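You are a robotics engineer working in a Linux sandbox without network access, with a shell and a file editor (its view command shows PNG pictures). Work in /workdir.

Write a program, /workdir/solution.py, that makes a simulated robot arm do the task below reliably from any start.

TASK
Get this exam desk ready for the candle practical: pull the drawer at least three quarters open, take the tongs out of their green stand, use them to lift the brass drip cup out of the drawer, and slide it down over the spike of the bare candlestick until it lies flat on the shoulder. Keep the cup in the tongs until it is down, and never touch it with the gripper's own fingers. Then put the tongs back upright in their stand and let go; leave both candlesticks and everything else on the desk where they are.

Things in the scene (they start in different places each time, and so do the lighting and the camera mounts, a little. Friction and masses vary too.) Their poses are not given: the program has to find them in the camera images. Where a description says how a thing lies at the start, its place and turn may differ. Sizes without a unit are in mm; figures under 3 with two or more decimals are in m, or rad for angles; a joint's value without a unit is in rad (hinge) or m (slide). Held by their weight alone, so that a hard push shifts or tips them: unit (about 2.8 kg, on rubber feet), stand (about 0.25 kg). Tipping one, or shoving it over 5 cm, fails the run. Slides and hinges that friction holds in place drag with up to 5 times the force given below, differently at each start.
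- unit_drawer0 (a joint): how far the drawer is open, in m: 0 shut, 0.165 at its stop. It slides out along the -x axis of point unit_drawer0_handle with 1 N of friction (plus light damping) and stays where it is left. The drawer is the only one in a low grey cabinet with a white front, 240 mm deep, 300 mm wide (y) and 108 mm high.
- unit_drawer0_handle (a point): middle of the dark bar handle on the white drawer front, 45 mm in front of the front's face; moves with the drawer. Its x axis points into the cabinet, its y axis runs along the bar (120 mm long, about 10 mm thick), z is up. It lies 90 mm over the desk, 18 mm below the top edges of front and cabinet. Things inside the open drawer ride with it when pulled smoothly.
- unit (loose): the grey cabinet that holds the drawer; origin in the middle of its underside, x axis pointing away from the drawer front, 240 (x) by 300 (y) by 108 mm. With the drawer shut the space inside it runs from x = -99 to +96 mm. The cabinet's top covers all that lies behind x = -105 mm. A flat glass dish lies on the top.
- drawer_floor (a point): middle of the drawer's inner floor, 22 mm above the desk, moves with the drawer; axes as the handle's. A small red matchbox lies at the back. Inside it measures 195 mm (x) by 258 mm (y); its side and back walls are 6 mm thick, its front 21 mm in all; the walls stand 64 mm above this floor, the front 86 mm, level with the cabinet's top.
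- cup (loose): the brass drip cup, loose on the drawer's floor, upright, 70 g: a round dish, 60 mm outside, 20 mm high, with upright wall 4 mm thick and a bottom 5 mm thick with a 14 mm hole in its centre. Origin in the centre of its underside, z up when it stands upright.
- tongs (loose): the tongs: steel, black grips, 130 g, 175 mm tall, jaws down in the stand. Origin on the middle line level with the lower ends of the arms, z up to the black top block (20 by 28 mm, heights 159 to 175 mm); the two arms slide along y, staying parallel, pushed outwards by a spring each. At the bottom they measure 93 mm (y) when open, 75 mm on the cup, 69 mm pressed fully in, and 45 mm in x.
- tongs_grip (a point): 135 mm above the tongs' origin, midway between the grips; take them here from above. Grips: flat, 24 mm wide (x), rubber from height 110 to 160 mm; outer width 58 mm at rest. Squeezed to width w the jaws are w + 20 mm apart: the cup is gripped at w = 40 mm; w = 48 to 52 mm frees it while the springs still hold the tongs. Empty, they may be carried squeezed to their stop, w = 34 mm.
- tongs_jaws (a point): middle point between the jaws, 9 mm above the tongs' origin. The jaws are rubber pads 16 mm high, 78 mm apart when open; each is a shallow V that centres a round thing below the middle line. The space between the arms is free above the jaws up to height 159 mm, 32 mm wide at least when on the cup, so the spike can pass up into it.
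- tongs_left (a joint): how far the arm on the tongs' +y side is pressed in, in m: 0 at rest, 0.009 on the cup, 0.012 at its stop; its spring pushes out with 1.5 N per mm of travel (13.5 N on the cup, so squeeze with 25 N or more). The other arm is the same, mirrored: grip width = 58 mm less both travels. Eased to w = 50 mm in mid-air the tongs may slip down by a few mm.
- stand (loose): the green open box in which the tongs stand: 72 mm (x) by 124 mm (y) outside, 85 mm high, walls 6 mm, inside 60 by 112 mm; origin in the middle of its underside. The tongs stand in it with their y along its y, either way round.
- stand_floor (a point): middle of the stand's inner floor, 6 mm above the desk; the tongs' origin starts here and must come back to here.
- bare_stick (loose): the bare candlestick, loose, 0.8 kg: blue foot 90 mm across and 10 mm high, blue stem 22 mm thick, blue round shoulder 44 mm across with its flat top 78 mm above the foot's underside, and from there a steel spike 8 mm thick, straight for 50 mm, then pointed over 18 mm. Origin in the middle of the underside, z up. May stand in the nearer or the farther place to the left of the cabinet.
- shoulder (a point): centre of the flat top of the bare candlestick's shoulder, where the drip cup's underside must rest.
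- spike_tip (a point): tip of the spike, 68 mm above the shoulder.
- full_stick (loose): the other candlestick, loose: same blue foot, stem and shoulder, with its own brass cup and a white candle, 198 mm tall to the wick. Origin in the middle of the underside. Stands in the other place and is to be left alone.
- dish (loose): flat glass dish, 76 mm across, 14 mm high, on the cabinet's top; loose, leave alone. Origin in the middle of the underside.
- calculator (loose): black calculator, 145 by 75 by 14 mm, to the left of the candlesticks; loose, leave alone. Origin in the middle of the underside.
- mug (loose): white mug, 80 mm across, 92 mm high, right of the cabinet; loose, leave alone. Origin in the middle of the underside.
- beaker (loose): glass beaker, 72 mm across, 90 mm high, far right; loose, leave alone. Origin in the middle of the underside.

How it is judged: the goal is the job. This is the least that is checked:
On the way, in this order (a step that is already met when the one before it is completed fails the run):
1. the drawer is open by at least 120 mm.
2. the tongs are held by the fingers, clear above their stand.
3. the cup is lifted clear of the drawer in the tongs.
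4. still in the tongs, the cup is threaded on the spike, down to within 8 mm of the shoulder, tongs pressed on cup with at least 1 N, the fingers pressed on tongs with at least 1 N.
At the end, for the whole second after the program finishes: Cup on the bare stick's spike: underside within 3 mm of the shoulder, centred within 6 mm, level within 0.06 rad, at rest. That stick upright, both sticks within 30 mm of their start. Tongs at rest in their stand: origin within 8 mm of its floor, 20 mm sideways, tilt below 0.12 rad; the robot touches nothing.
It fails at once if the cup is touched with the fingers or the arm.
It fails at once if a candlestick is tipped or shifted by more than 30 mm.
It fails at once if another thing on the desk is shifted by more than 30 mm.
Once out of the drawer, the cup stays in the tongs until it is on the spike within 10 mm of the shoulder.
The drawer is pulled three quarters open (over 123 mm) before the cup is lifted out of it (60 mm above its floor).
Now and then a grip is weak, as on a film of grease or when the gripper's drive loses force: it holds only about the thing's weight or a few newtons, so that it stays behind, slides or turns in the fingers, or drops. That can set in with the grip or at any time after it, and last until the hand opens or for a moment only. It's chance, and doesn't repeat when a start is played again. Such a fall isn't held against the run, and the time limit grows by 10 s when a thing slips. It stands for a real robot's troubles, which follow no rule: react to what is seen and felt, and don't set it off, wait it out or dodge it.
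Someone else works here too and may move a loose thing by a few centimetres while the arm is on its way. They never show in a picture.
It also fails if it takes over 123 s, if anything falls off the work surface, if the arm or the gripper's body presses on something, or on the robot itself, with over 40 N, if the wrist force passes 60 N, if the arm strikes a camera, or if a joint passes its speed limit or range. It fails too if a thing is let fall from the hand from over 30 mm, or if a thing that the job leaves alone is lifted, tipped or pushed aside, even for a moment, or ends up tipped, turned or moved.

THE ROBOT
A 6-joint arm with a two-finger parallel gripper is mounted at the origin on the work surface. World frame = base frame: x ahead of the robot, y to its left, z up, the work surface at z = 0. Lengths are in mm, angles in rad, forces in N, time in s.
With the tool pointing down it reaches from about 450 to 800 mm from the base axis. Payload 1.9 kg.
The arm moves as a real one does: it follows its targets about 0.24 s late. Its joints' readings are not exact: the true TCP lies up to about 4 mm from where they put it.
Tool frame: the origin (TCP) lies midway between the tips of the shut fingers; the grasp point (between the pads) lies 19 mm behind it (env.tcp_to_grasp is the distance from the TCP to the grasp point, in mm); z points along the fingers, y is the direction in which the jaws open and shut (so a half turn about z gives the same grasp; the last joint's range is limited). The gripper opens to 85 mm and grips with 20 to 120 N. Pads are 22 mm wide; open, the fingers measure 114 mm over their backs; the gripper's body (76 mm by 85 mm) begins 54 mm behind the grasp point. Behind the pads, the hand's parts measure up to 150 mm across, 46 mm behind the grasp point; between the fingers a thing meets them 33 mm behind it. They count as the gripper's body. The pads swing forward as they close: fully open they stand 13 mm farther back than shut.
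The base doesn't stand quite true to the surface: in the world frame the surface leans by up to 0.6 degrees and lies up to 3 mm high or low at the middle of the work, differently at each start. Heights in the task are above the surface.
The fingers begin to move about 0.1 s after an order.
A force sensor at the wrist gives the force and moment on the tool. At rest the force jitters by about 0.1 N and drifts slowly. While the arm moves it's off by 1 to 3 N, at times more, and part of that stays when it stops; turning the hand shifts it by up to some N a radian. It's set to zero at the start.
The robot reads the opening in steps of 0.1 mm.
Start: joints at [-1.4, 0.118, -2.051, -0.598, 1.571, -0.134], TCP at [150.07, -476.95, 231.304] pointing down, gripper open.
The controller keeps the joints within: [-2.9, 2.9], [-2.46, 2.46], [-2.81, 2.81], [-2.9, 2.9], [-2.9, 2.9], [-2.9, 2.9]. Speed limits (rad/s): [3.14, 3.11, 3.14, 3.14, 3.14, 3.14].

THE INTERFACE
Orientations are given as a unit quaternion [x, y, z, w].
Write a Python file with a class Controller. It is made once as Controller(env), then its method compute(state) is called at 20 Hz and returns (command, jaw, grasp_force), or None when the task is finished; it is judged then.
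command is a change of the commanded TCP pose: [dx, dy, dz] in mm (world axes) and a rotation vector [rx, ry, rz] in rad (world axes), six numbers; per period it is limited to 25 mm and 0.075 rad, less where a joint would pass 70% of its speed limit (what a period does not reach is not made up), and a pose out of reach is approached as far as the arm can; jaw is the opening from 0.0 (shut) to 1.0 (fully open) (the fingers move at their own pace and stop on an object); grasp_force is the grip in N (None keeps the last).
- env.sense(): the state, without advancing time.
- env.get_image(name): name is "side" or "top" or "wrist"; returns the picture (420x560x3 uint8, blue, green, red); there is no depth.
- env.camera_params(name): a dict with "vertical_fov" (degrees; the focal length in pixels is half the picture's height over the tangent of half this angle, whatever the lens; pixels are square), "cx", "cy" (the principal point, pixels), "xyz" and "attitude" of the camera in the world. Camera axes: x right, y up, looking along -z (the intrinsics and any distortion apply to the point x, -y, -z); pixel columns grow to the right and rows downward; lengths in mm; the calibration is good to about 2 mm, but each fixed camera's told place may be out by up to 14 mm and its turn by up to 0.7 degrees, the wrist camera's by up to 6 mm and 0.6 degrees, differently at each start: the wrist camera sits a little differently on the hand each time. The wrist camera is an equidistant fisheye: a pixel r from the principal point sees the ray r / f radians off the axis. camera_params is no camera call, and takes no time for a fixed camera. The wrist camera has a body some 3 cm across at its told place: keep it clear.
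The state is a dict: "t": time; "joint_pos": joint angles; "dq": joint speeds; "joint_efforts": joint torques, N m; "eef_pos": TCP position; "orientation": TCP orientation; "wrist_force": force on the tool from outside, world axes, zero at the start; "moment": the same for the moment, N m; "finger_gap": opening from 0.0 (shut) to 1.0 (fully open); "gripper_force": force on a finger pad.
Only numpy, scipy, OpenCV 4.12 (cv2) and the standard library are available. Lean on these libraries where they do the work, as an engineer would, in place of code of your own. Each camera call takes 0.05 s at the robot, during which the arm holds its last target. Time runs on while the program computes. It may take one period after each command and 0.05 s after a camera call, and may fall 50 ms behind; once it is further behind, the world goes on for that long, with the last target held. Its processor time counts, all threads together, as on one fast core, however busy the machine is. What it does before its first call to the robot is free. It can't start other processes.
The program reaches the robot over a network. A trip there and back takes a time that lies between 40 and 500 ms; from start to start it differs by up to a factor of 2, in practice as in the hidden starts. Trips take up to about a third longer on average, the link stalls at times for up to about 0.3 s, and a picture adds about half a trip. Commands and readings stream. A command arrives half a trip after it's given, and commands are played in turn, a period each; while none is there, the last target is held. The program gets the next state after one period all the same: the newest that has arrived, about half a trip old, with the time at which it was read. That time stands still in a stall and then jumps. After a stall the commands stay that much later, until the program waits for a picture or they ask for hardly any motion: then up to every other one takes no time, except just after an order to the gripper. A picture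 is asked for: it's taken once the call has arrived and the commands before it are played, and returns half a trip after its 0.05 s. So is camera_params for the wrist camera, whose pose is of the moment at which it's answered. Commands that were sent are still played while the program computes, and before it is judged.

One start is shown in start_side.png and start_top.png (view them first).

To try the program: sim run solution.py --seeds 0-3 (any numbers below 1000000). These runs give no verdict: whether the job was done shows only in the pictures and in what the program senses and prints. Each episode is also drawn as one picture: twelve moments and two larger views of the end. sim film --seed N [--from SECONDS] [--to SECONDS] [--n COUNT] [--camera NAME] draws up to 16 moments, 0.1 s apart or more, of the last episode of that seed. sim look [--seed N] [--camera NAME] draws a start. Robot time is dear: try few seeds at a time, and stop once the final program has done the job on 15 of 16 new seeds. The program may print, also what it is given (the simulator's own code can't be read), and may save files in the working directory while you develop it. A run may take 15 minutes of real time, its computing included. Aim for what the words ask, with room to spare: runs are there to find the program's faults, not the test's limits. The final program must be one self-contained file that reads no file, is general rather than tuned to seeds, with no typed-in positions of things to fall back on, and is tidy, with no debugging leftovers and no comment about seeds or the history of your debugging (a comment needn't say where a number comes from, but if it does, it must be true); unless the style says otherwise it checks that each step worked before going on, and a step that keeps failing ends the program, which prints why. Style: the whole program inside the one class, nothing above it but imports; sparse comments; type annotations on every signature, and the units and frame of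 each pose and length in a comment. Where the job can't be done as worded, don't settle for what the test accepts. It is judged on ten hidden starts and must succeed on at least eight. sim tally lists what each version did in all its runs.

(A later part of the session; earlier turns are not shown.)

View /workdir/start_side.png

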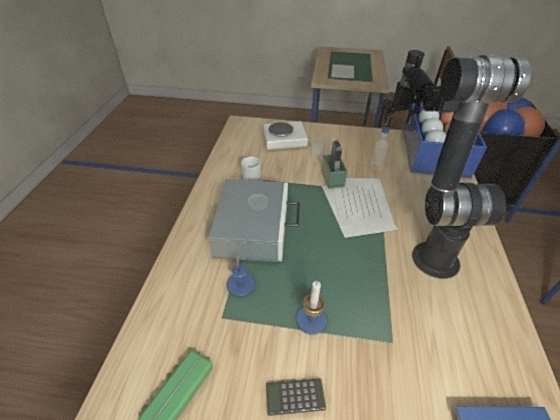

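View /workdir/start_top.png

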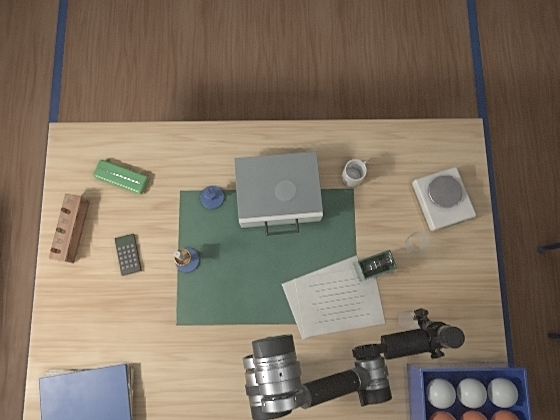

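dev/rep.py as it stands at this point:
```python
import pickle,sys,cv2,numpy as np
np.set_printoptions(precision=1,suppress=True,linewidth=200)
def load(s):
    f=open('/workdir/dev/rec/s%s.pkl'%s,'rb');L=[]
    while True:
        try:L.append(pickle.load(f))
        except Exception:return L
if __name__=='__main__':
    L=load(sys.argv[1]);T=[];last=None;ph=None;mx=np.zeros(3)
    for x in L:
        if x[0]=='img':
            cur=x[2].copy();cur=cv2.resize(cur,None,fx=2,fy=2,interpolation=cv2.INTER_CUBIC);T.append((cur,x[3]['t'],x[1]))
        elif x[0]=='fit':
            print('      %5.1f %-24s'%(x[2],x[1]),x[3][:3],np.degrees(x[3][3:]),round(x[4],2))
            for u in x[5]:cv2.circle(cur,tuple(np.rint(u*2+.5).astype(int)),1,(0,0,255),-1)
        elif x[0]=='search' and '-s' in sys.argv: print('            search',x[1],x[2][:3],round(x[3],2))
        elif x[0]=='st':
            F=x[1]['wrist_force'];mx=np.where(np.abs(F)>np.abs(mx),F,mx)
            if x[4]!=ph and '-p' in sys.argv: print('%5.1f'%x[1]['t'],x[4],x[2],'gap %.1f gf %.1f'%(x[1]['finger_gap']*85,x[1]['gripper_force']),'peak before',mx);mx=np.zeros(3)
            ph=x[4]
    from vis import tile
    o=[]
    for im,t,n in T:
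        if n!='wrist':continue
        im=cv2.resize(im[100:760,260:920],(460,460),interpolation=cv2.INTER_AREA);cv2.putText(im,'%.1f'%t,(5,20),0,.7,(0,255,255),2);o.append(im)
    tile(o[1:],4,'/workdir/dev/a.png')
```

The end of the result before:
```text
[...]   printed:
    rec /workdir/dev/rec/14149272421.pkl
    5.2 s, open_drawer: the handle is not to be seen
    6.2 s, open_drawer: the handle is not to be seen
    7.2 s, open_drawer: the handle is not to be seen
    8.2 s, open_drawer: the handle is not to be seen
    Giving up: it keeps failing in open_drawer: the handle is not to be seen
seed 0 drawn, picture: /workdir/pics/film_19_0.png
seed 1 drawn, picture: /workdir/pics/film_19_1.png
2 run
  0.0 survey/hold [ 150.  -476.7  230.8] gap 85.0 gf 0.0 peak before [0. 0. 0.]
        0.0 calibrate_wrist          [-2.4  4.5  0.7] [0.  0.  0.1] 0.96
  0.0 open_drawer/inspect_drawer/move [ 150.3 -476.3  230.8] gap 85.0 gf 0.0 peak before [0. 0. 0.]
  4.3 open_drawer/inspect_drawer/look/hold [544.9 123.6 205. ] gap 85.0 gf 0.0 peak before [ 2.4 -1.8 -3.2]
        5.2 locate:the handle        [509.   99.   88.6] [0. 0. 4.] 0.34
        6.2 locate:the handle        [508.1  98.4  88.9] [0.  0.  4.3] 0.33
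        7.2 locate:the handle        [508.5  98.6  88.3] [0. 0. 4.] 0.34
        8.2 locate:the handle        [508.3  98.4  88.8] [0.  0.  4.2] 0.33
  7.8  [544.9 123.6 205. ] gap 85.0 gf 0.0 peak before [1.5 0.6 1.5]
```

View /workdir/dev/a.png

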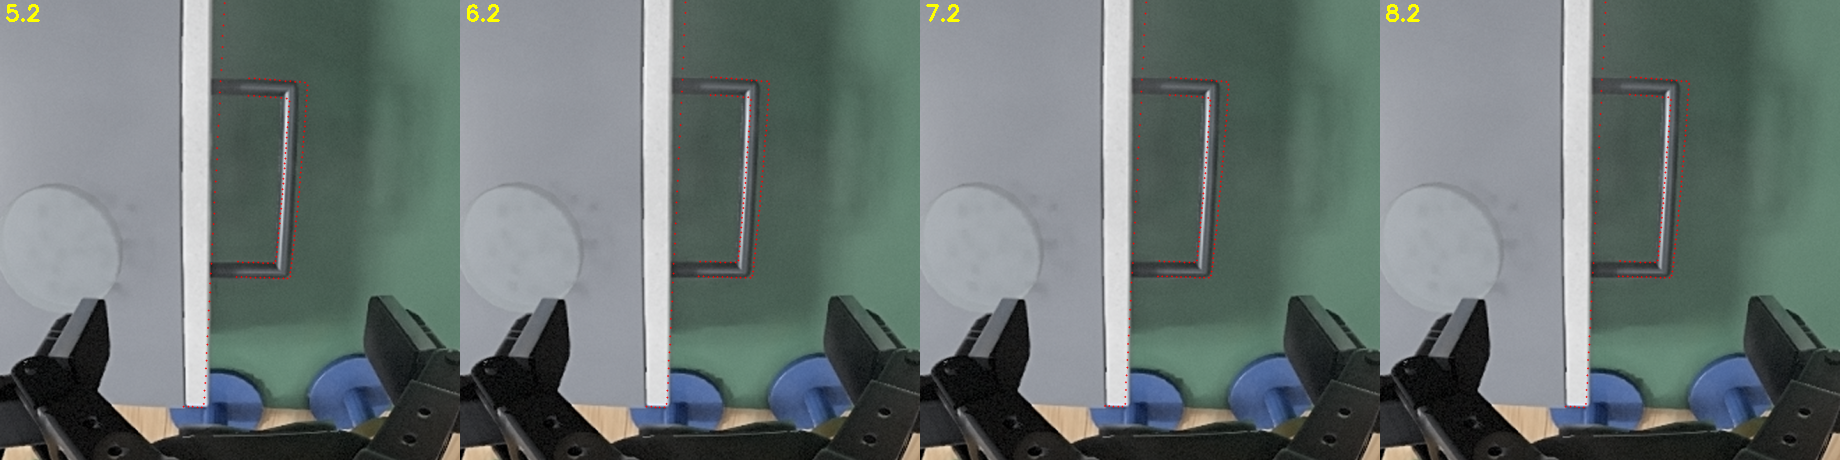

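```bash
cd /workdir; python3 dev/rep.py 0 -p
```

View /workdir/dev/a.png

View /workdir/pics/film_19_0.png

```text
  0.0 survey/hold [ 150.  -476.7  230.8] gap 85.0 gf 0.0 peak before [0. 0. 0.]
        0.0 calibrate_wrist          [-3.3 -1.3  1.3] [0.  0.  0.5] 1.0
  0.0 open_drawer/inspect_drawer/move [ 150.3 -476.3  230.8] gap 85.0 gf 0.0 peak before [0. 0. 0.]
  4.4 open_drawer/inspect_drawer/look/hold [592.9  92.4 205. ] gap 85.0 gf 0.0 peak before [ 1.8 -2.9  1.8]
        5.4 locate:the handle        [540.2  97.4  94.6] [ 0.   0.  -6.8] 0.8
  4.9 open_drawer/pull_drawer/move [592.3  92.4 204.1] gap 85.0 gf 0.0 peak before [ 1.3  1.2 -1.3]
  6.3 open_drawer/pull_drawer/hold [540.2  97.4 119.6] gap 28.9 gf 0.0 peak before [ 1.2 -0.9  1. ]
  6.4 open_drawer/pull_drawer/lower [540.2  97.4 117.9] gap 28.0 gf 0.0 peak before [-0.7 -1.1 -1.3]
  7.5 open_drawer/pull_drawer/hold [540.2  97.4  83.6] gap 28.0 gf 0.0 peak before [ 1.4 -1.7  0.9]
  7.8 open_drawer/pull_drawer/set_width [540.2  97.4  83.6] gap 28.0 gf 0.0 peak before [ 1.   0.3 -0.4]
  8.3 open_drawer/pull_drawer/set_width/hold [540.2  97.4  83.6] gap 22.2 gf 0.0 peak before [ 0.9 -0.5  0.5]
  8.8 open_drawer/pull_drawer/move [540.1  97.4  83.6] gap 9.0 gf 21.6 peak before [-25.5  -3.4  27.7]
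  9.5 open_drawer/pull_drawer/move/move [513.4 100.6  83.6] gap 9.0 gf 19.8 peak before [-25.4  -3.3  27. ]
 10.0 open_drawer/pull_drawer/set_width [539.   97.4  84. ] gap 9.0 gf 19.9 peak before [ 4.6 -1.4 10.5]
 10.2 open_drawer/pull_drawer/set_width/hold [539.   97.4  84. ] gap 9.0 gf 19.6 peak before [-5.4 -6.9 10.8]
 10.8 open_drawer/inspect_drawer/rise/move [539.   97.4  85.1] gap 28.0 gf 0.0 peak before [ -4.2 -12.    6. ]
 11.5 open_drawer/inspect_drawer/move [540.1  97.2 190.5] gap 28.0 gf 0.0 peak before [ 0.9 -0.6 -2.4]
 12.0 open_drawer/inspect_drawer/look/hold [584.9  92.  209.6] gap 28.0 gf 0.0 peak before [ 1.5 -1.7 -1.8]
       12.9 locate:the handle        [535.4  97.4  94. ] [ 0.   0.  -6.9] 0.75
       12.9 locate:the cabinet       [535.6 102.5  92. ] [ 0.   0.  -6.9] 0.82
 12.5 open_drawer/pull_drawer/move [584.4  92.1 208.6] gap 28.0 gf 0.0 peak before [ 0.9  0.8 -0.8]
 13.9 open_drawer/pull_drawer/hold [535.4  97.4 119. ] gap 28.0 gf 0.0 peak before [ 1.1 -0.6  1.3]
 14.1 open_drawer/pull_drawer/lower [535.4  97.4 117.3] gap 28.0 gf 0.0 peak before [ 0.7 -1.1  1.7]
 15.1 open_drawer/pull_drawer/hold [535.4  97.4  83. ] gap 28.0 gf 0.0 peak before [0.9 0.6 1.3]
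 15.4 open_drawer/pull_drawer/set_width [535.4  97.4  83. ] gap 28.0 gf 0.0 peak before [ 0.7 -0.7  0.2]
 15.9 open_drawer/pull_drawer/set_width/hold [535.4  97.4  83. ] gap 22.5 gf 0.0 peak before [ 1.2 -0.4 -0.3]
 16.4 open_drawer/pull_drawer/move [535.3  97.4  83. ] gap 8.9 gf 21.1 peak before [-3.7 -0.4  2.5]
 19.1 open_drawer/pull_drawer/hold [379.1 116.2  83. ] gap 8.9 gf 21.7 peak before [ 4.2 -5.9 13. ]
 19.6 open_drawer/pull_drawer/set_width [379.1 116.2  83. ] gap 8.9 gf 21.6 peak before [ 3.2 -6.   9.1]
 19.9 open_drawer/pull_drawer/set_width/hold [379.1 116.2  83. ] gap 8.9 gf 21.6 peak before [ 3.4 -5.7  8. ]
 20.4 open_drawer/inspect_drawer/rise/move [379.1 116.2  84.2] gap 28.0 gf 0.0 peak before [ 3.3 -5.8  7.9]
 21.2 open_drawer/inspect_drawer/move [380.2 116.1 190.5] gap 28.0 gf 0.0 peak before [ 1.9 -0.9 -1. ]
 21.6 open_drawer/inspect_drawer/look/hold [423.8 110.8 209. ] gap 28.0 gf 0.0 peak before [2.  1.2 1. ]
       22.7 locate:the handle        [381.5 114.5  95.2] [ 0.  0. -7.] 0.75
       22.7 locate:the cabinet       [541.1 101.1  92.7] [ 0.   0.  -7.3] 0.99
 22.1 deliver_cup/take_tongs/inspect_stand/rise/move [423.8 110.8 209.8] gap 28.0 gf 0.0 peak before [ 1.5 -0.6  1.5]
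 23.2 deliver_cup/take_tongs/inspect_stand/move [423.7 110.5 225. ] gap 28.0 gf 0.0 peak before [ 0.6 -0.3  0.2]
 25.4 deliver_cup/take_tongs/inspect_stand/look/hold [ 373.2 -201.2  225. ] gap 85.0 gf 0.0 peak before [-2.6 -2.6  1.8]
       26.4 locate:the stand         [ 390.6 -208.4   -0. ] [ 0.   0.  -9.1] 0.67
       26.4 inspect_stand            [ 392.7 -204.     6. ] [ 0.   0.  -7.7] 0.68
 25.8 deliver_cup/take_tongs/move [ 373.7 -201.3  224. ] gap 85.0 gf 0.0 peak before [-2.4 -1.5  1.5]
 28.0 deliver_cup/take_tongs/hold [ 392.7 -204.   141. ] gap 85.0 gf 0.0 peak before [-1.9 -1.6 -1. ]
 28.3 deliver_cup/take_tongs/set_width [ 392.7 -204.   141. ] gap 85.0 gf 0.0 peak before [-2.  -0.5  1.1]
 28.4 deliver_cup/take_tongs/set_width/hold [ 392.7 -204.   141. ] gap 85.0 gf 0.0 peak before [-2.3 -0.5  0.7]
 28.4 deliver_cup/take_tongs/set_width [ 392.7 -204.   141. ] gap 85.0 gf 0.0 peak before [-2.3 -0.5  0.7]
 28.8 deliver_cup/take_tongs/squeeze/set_width [ 392.7 -204.   141.2] gap 85.0 gf 0.0 peak before [-2.3 -0.6  0.7]
 29.9 deliver_cup/take_tongs/squeeze/set_width/hold [ 392.7 -204.   144.2] gap 48.3 gf 8.5 peak before [-1.6 -0.7 14.9]
 30.1 deliver_cup/take_tongs/move [ 392.7 -204.   144.8] gap 43.3 gf 12.0 peak before [-1.8  0.6 12.1]
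 31.0 deliver_cup/take_tongs/look/hold [ 392.7 -204.   199.2] gap 37.3 gf 15.0 peak before [-1.8 -1.4 13.1]
       32.6 measure_grip             [  -2.3    1.1 -137.3] [0.6 0.3 0. ] 0.82
 32.1 deliver_cup/take_cup/rise_tongs/rise/move [ 392.7 -204.   200.5] gap 37.3 gf 15.0 peak before [-2.4 -1.2 -2.5]
 33.2 deliver_cup/take_cup/carry/move [ 393.  -202.9  272.4] gap 37.3 gf 15.0 peak before [-1.7 -0.6 -1.8]
 34.6 deliver_cup/take_cup/look/hold [492.3 101.2 277.6] gap 37.3 gf 15.0 peak before [-3.6 -2.2 -3.3]
       35.5 measure_grip             [  -2.4    1.7 -137.3] [0.8 0.2 0. ] 0.93
       35.5 find_cup                 [522.2 163.8  26.5] [ 0.  0. -7.] 0.93
 35.0 deliver_cup/take_cup/carry/move [492.9 102.3 277.6] gap 37.3 gf 15.0 peak before [-2.8  1.3 -1.9]
 37.0 deliver_cup/take_cup/squeeze/set_width [524.  163.7 193.8] gap 37.3 gf 15.0 peak before [-2.7 -1.9 -2.5]
 37.6 deliver_cup/take_cup/squeeze/set_width/hold [524.  163.7 192.2] gap 41.8 gf 11.7 peak before [-2.2 -1.7 -2.3]
 38.0 deliver_cup/take_cup/look/hold [524.  163.7 192.2] gap 49.7 gf 6.1 peak before [-1.6 -0.7 -1.3]
       39.0 measure_grip             [  -2.4    1.6 -136.7] [0.8 0.  0. ] 0.88
       39.0 find_cup                 [521.  162.   24.3] [ 0.  0. -7.] 0.87
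 38.5 deliver_cup/take_cup/carry/move [523.9 163.6 191.8] gap 50.0 gf 5.8 peak before [-1.7 -0.8 -1.5]
 39.3 deliver_cup/take_cup/lower [523.3 162.  187.3] gap 50.0 gf 5.8 peak before [-1.4 -0.5 -1.4]
 42.8 deliver_cup/take_cup/move [523.3 162.  160.8] gap 50.0 gf 5.3 peak before [-1.9 -1.5  3.6]
 43.0 deliver_cup/take_cup/squeeze/set_width [523.3 162.  163.1] gap 50.0 gf 4.8 peak before [-2.  -2.4  8.4]
 43.7 deliver_cup/take_cup/squeeze/set_width/hold [523.3 162.  164.8] gap 44.3 gf 10.0 peak before [-2.  -3.3  9.6]
 44.1 deliver_cup/take_cup/move [523.3 162.  165.2] gap 39.2 gf 29.3 peak before [-1.6 -0.9 -1.8]
 44.7 deliver_cup/take_cup/look/hold [523.3 162.  189.8] gap 39.2 gf 29.3 peak before [-1.7 -0.8 -2.4]
       45.6 measure_grip             [  -2.5    1.2 -135.7] [0.5 0.7 0. ] 0.81
       45.6 measure_cup              [  -1.4    1.3 -138.7] [0.5 0.7 0. ] 0.75
 45.1 deliver_cup/thread_cup/rise_tongs/rise/move [523.3 162.  190.7] gap 39.2 gf 29.3 peak before [-1.7 -1.  -3. ]
 46.6 deliver_cup/thread_cup/carry/move [523.1 162.3 356. ] gap 39.2 gf 29.3 peak before [-1.9 -1.8 -4.4]
 48.5 deliver_cup/thread_cup/look/hold [378.5 343.3 356. ] gap 39.2 gf 29.4 peak before [-3.4 -2.7 -3.9]
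       49.5 measure_grip             [  -2.6    1.2 -135. ] [0.5 0.6 0. ] 0.75
       49.5 measure_cup              [  -1.5    1.1 -140. ] [0.5 0.6 0. ] 0.69
       49.5 find_stick               [357.8 417.2   1.5] [0. 0. 0.] 1.0
       49.5 find_stick               [357.5 417.5  -1.6] [0.  0.7 0. ] 0.95
 48.9 deliver_cup/thread_cup/carry/move [377.4 343.4 356. ] gap 39.2 gf 29.4 peak before [-2.4 -4.7 -2.9]
 49.9 deliver_cup/thread_cup/look/hold [363.  344.1 355.3] gap 39.2 gf 29.4 peak before [-1.3 -2.5 -2. ]
       50.7 measure_grip             [  -2.6    1.2 -134.7] [0.5 0.6 0. ] 0.77
       50.7 measure_cup              [  -1.5    1.2 -140.2] [0.5 0.6 0. ] 0.7
       50.7 find_stick               [358.1 416.6   1.3] [0.  0.7 0. ] 1.0
       50.7 find_stick               [358.3 416.7  -0.8] [-0.1  0.1  0. ] 0.91
 50.3 deliver_cup/thread_cup/carry/move [362.9 345.4 355.4] gap 39.2 gf 29.4 peak before [-1.2 -2.5 -2.4]
 52.2 deliver_cup/thread_cup/look/hold [358.6 416.9 295.7] gap 39.2 gf 29.4 peak before [-2.1 -3.4 -2.8]
       53.1 measure_grip             [  -2.4    1.2 -134.8] [0.5 0.5 0. ] 0.76
       53.1 measure_cup              [  -1.5    1.1 -140.7] [0.5 0.5 0. ] 0.77
       53.1 check_stick_unmoved      [358.2 416.   -0.8] [-0.1  0.1  0. ] 1.0
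 52.6 deliver_cup/thread_cup/carry/move [358.6 416.9 295.2] gap 39.2 gf 29.4 peak before [-1.4 -3.3 -2.3]
 53.3 deliver_cup/thread_cup/lower [358.5 417.1 291.7] gap 39.2 gf 29.4 peak before [-1.2 -2.5 -1.9]
 58.7 deliver_cup/thread_cup/hold [358.5 417.1 219.9] gap 39.2 gf 28.5 peak before [-2.4 -3.1  4.6]
 59.0 deliver_cup/thread_cup/squeeze/set_width [358.5 417.1 219.8] gap 39.1 gf 26.9 peak before [-3.6 -3.4 11. ]
 59.7 deliver_cup/thread_cup/squeeze/set_width/hold [358.5 417.1 218.1] gap 42.0 gf 11.5 peak before [-3.7 -3.5 14.6]
 60.0 deliver_cup/thread_cup/move [358.5 417.1 218.4] gap 49.9 gf 5.8 peak before [-1.3 -2.4 -1.4]
 60.8 deliver_cup/thread_cup/squeeze/set_width [358.5 417.1 248.3] gap 50.0 gf 5.7 peak before [-1.2 -2.4 -1.8]
 61.5 deliver_cup/thread_cup/look/hold [358.5 417.1 249.8] gap 45.2 gf 9.2 peak before [-1.5 -2.7 -1.6]
       64.0 find_cup                 [358.5 416.7  77.3] [-0.1  0.1  0. ] 0.7
 64.0 stow_tongs/put_tongs_in_stand/rise_tongs/rise/move [358.5 417.1 251.2] gap 37.3 gf 15.0 peak before [-1.5 -3.1 -1.8]
 64.7 stow_tongs/put_tongs_in_stand/carry/move [358.6 416.6 355. ] gap 37.3 gf 14.9 peak before [-1.9 -3.  -2.3]
 68.2 stow_tongs/put_tongs_in_stand/look/hold [ 391.7 -208.7  250. ] gap 37.3 gf 15.1 peak before [-4.1 -3.4 -3.6]
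       69.8 measure_grip             [  -2.9    1.  -136.8] [0.5 0.4 0. ] 0.86
       69.8 locate:the stand         [ 391.5 -201.2    0. ] [ 0.   0.  -9.1] 0.9
 69.3 stow_tongs/put_tongs_in_stand/carry/move [ 391.9 -208.   250.2] gap 37.3 gf 15.1 peak before [-2.5 -1.1 -2.5]
 70.1 stow_tongs/put_tongs_in_stand/look/hold [ 393.4 -201.3  251.9] gap 37.3 gf 14.9 peak before [-1.7 -0.8 -1.6]
       72.4 measure_grip             [  -2.6    1.  -136.7] [0.5 0.4 0. ] 0.9
       72.4 locate:the stand         [ 391.5 -201.3    0.2] [ 0.   0.  -9.1] 0.91
 71.9 stow_tongs/put_tongs_in_stand/carry/move [ 393.4 -201.3  251.2] gap 37.3 gf 15.0 peak before [-2.1 -1.2 -1.9]
 73.0 stow_tongs/put_tongs_in_stand/lower [ 393.2 -201.5  228.1] gap 37.3 gf 15.0 peak before [-2.  -1.3 -1.7]
 74.0 stow_tongs/put_tongs_in_stand/set_tongs_down/lower [ 393.2 -201.5  210.9] gap 37.3 gf 14.8 peak before [-2.2 -2.  -2.4]
 77.3 stow_tongs/put_tongs_in_stand/set_tongs_down/squeeze/set_width [ 393.2 -201.5  143.4] gap 37.3 gf 15.2 peak before [-2.4 -1.   5.5]
 78.4 stow_tongs/put_tongs_in_stand/set_tongs_down/set_width [ 393.2 -201.5  140.3] gap 47.9 gf 7.1 peak before [-3.4 -3.1 18.7]
 78.9 stow_tongs/put_tongs_in_stand/set_tongs_down/set_width/hold [ 393.2 -201.5  140.3] gap 57.9 gf 0.1 peak before [-1.7 -0.7 -1.4]
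 79.3 stow_tongs/inspect_stand/rise/move [ 393.2 -201.5  141.5] gap 78.0 gf 0.0 peak before [-1.6 -0.7  0.5]
 80.0 stow_tongs/inspect_stand/move [ 392.2 -201.3  225. ] gap 85.0 gf 0.0 peak before [-1.4 -0.6  0.5]
 80.4 stow_tongs/inspect_stand/look/hold [ 366.8 -197.4  225.2] gap 85.0 gf 0.0 peak before [-2.4 -0.9 -1.4]
       81.3 locate:the stand         [ 389.9 -200.9   -0.1] [ 0.   0.  -9.2] 0.8
       81.3 inspect_stand            [ 390.6 -200.9    5.9] [ 0.   0.  -7.5] 0.61
 80.9  [ 366.8 -197.4  225.2] gap 85.0 gf 0.0 peak before [-1.9 -0.9  1. ]
```

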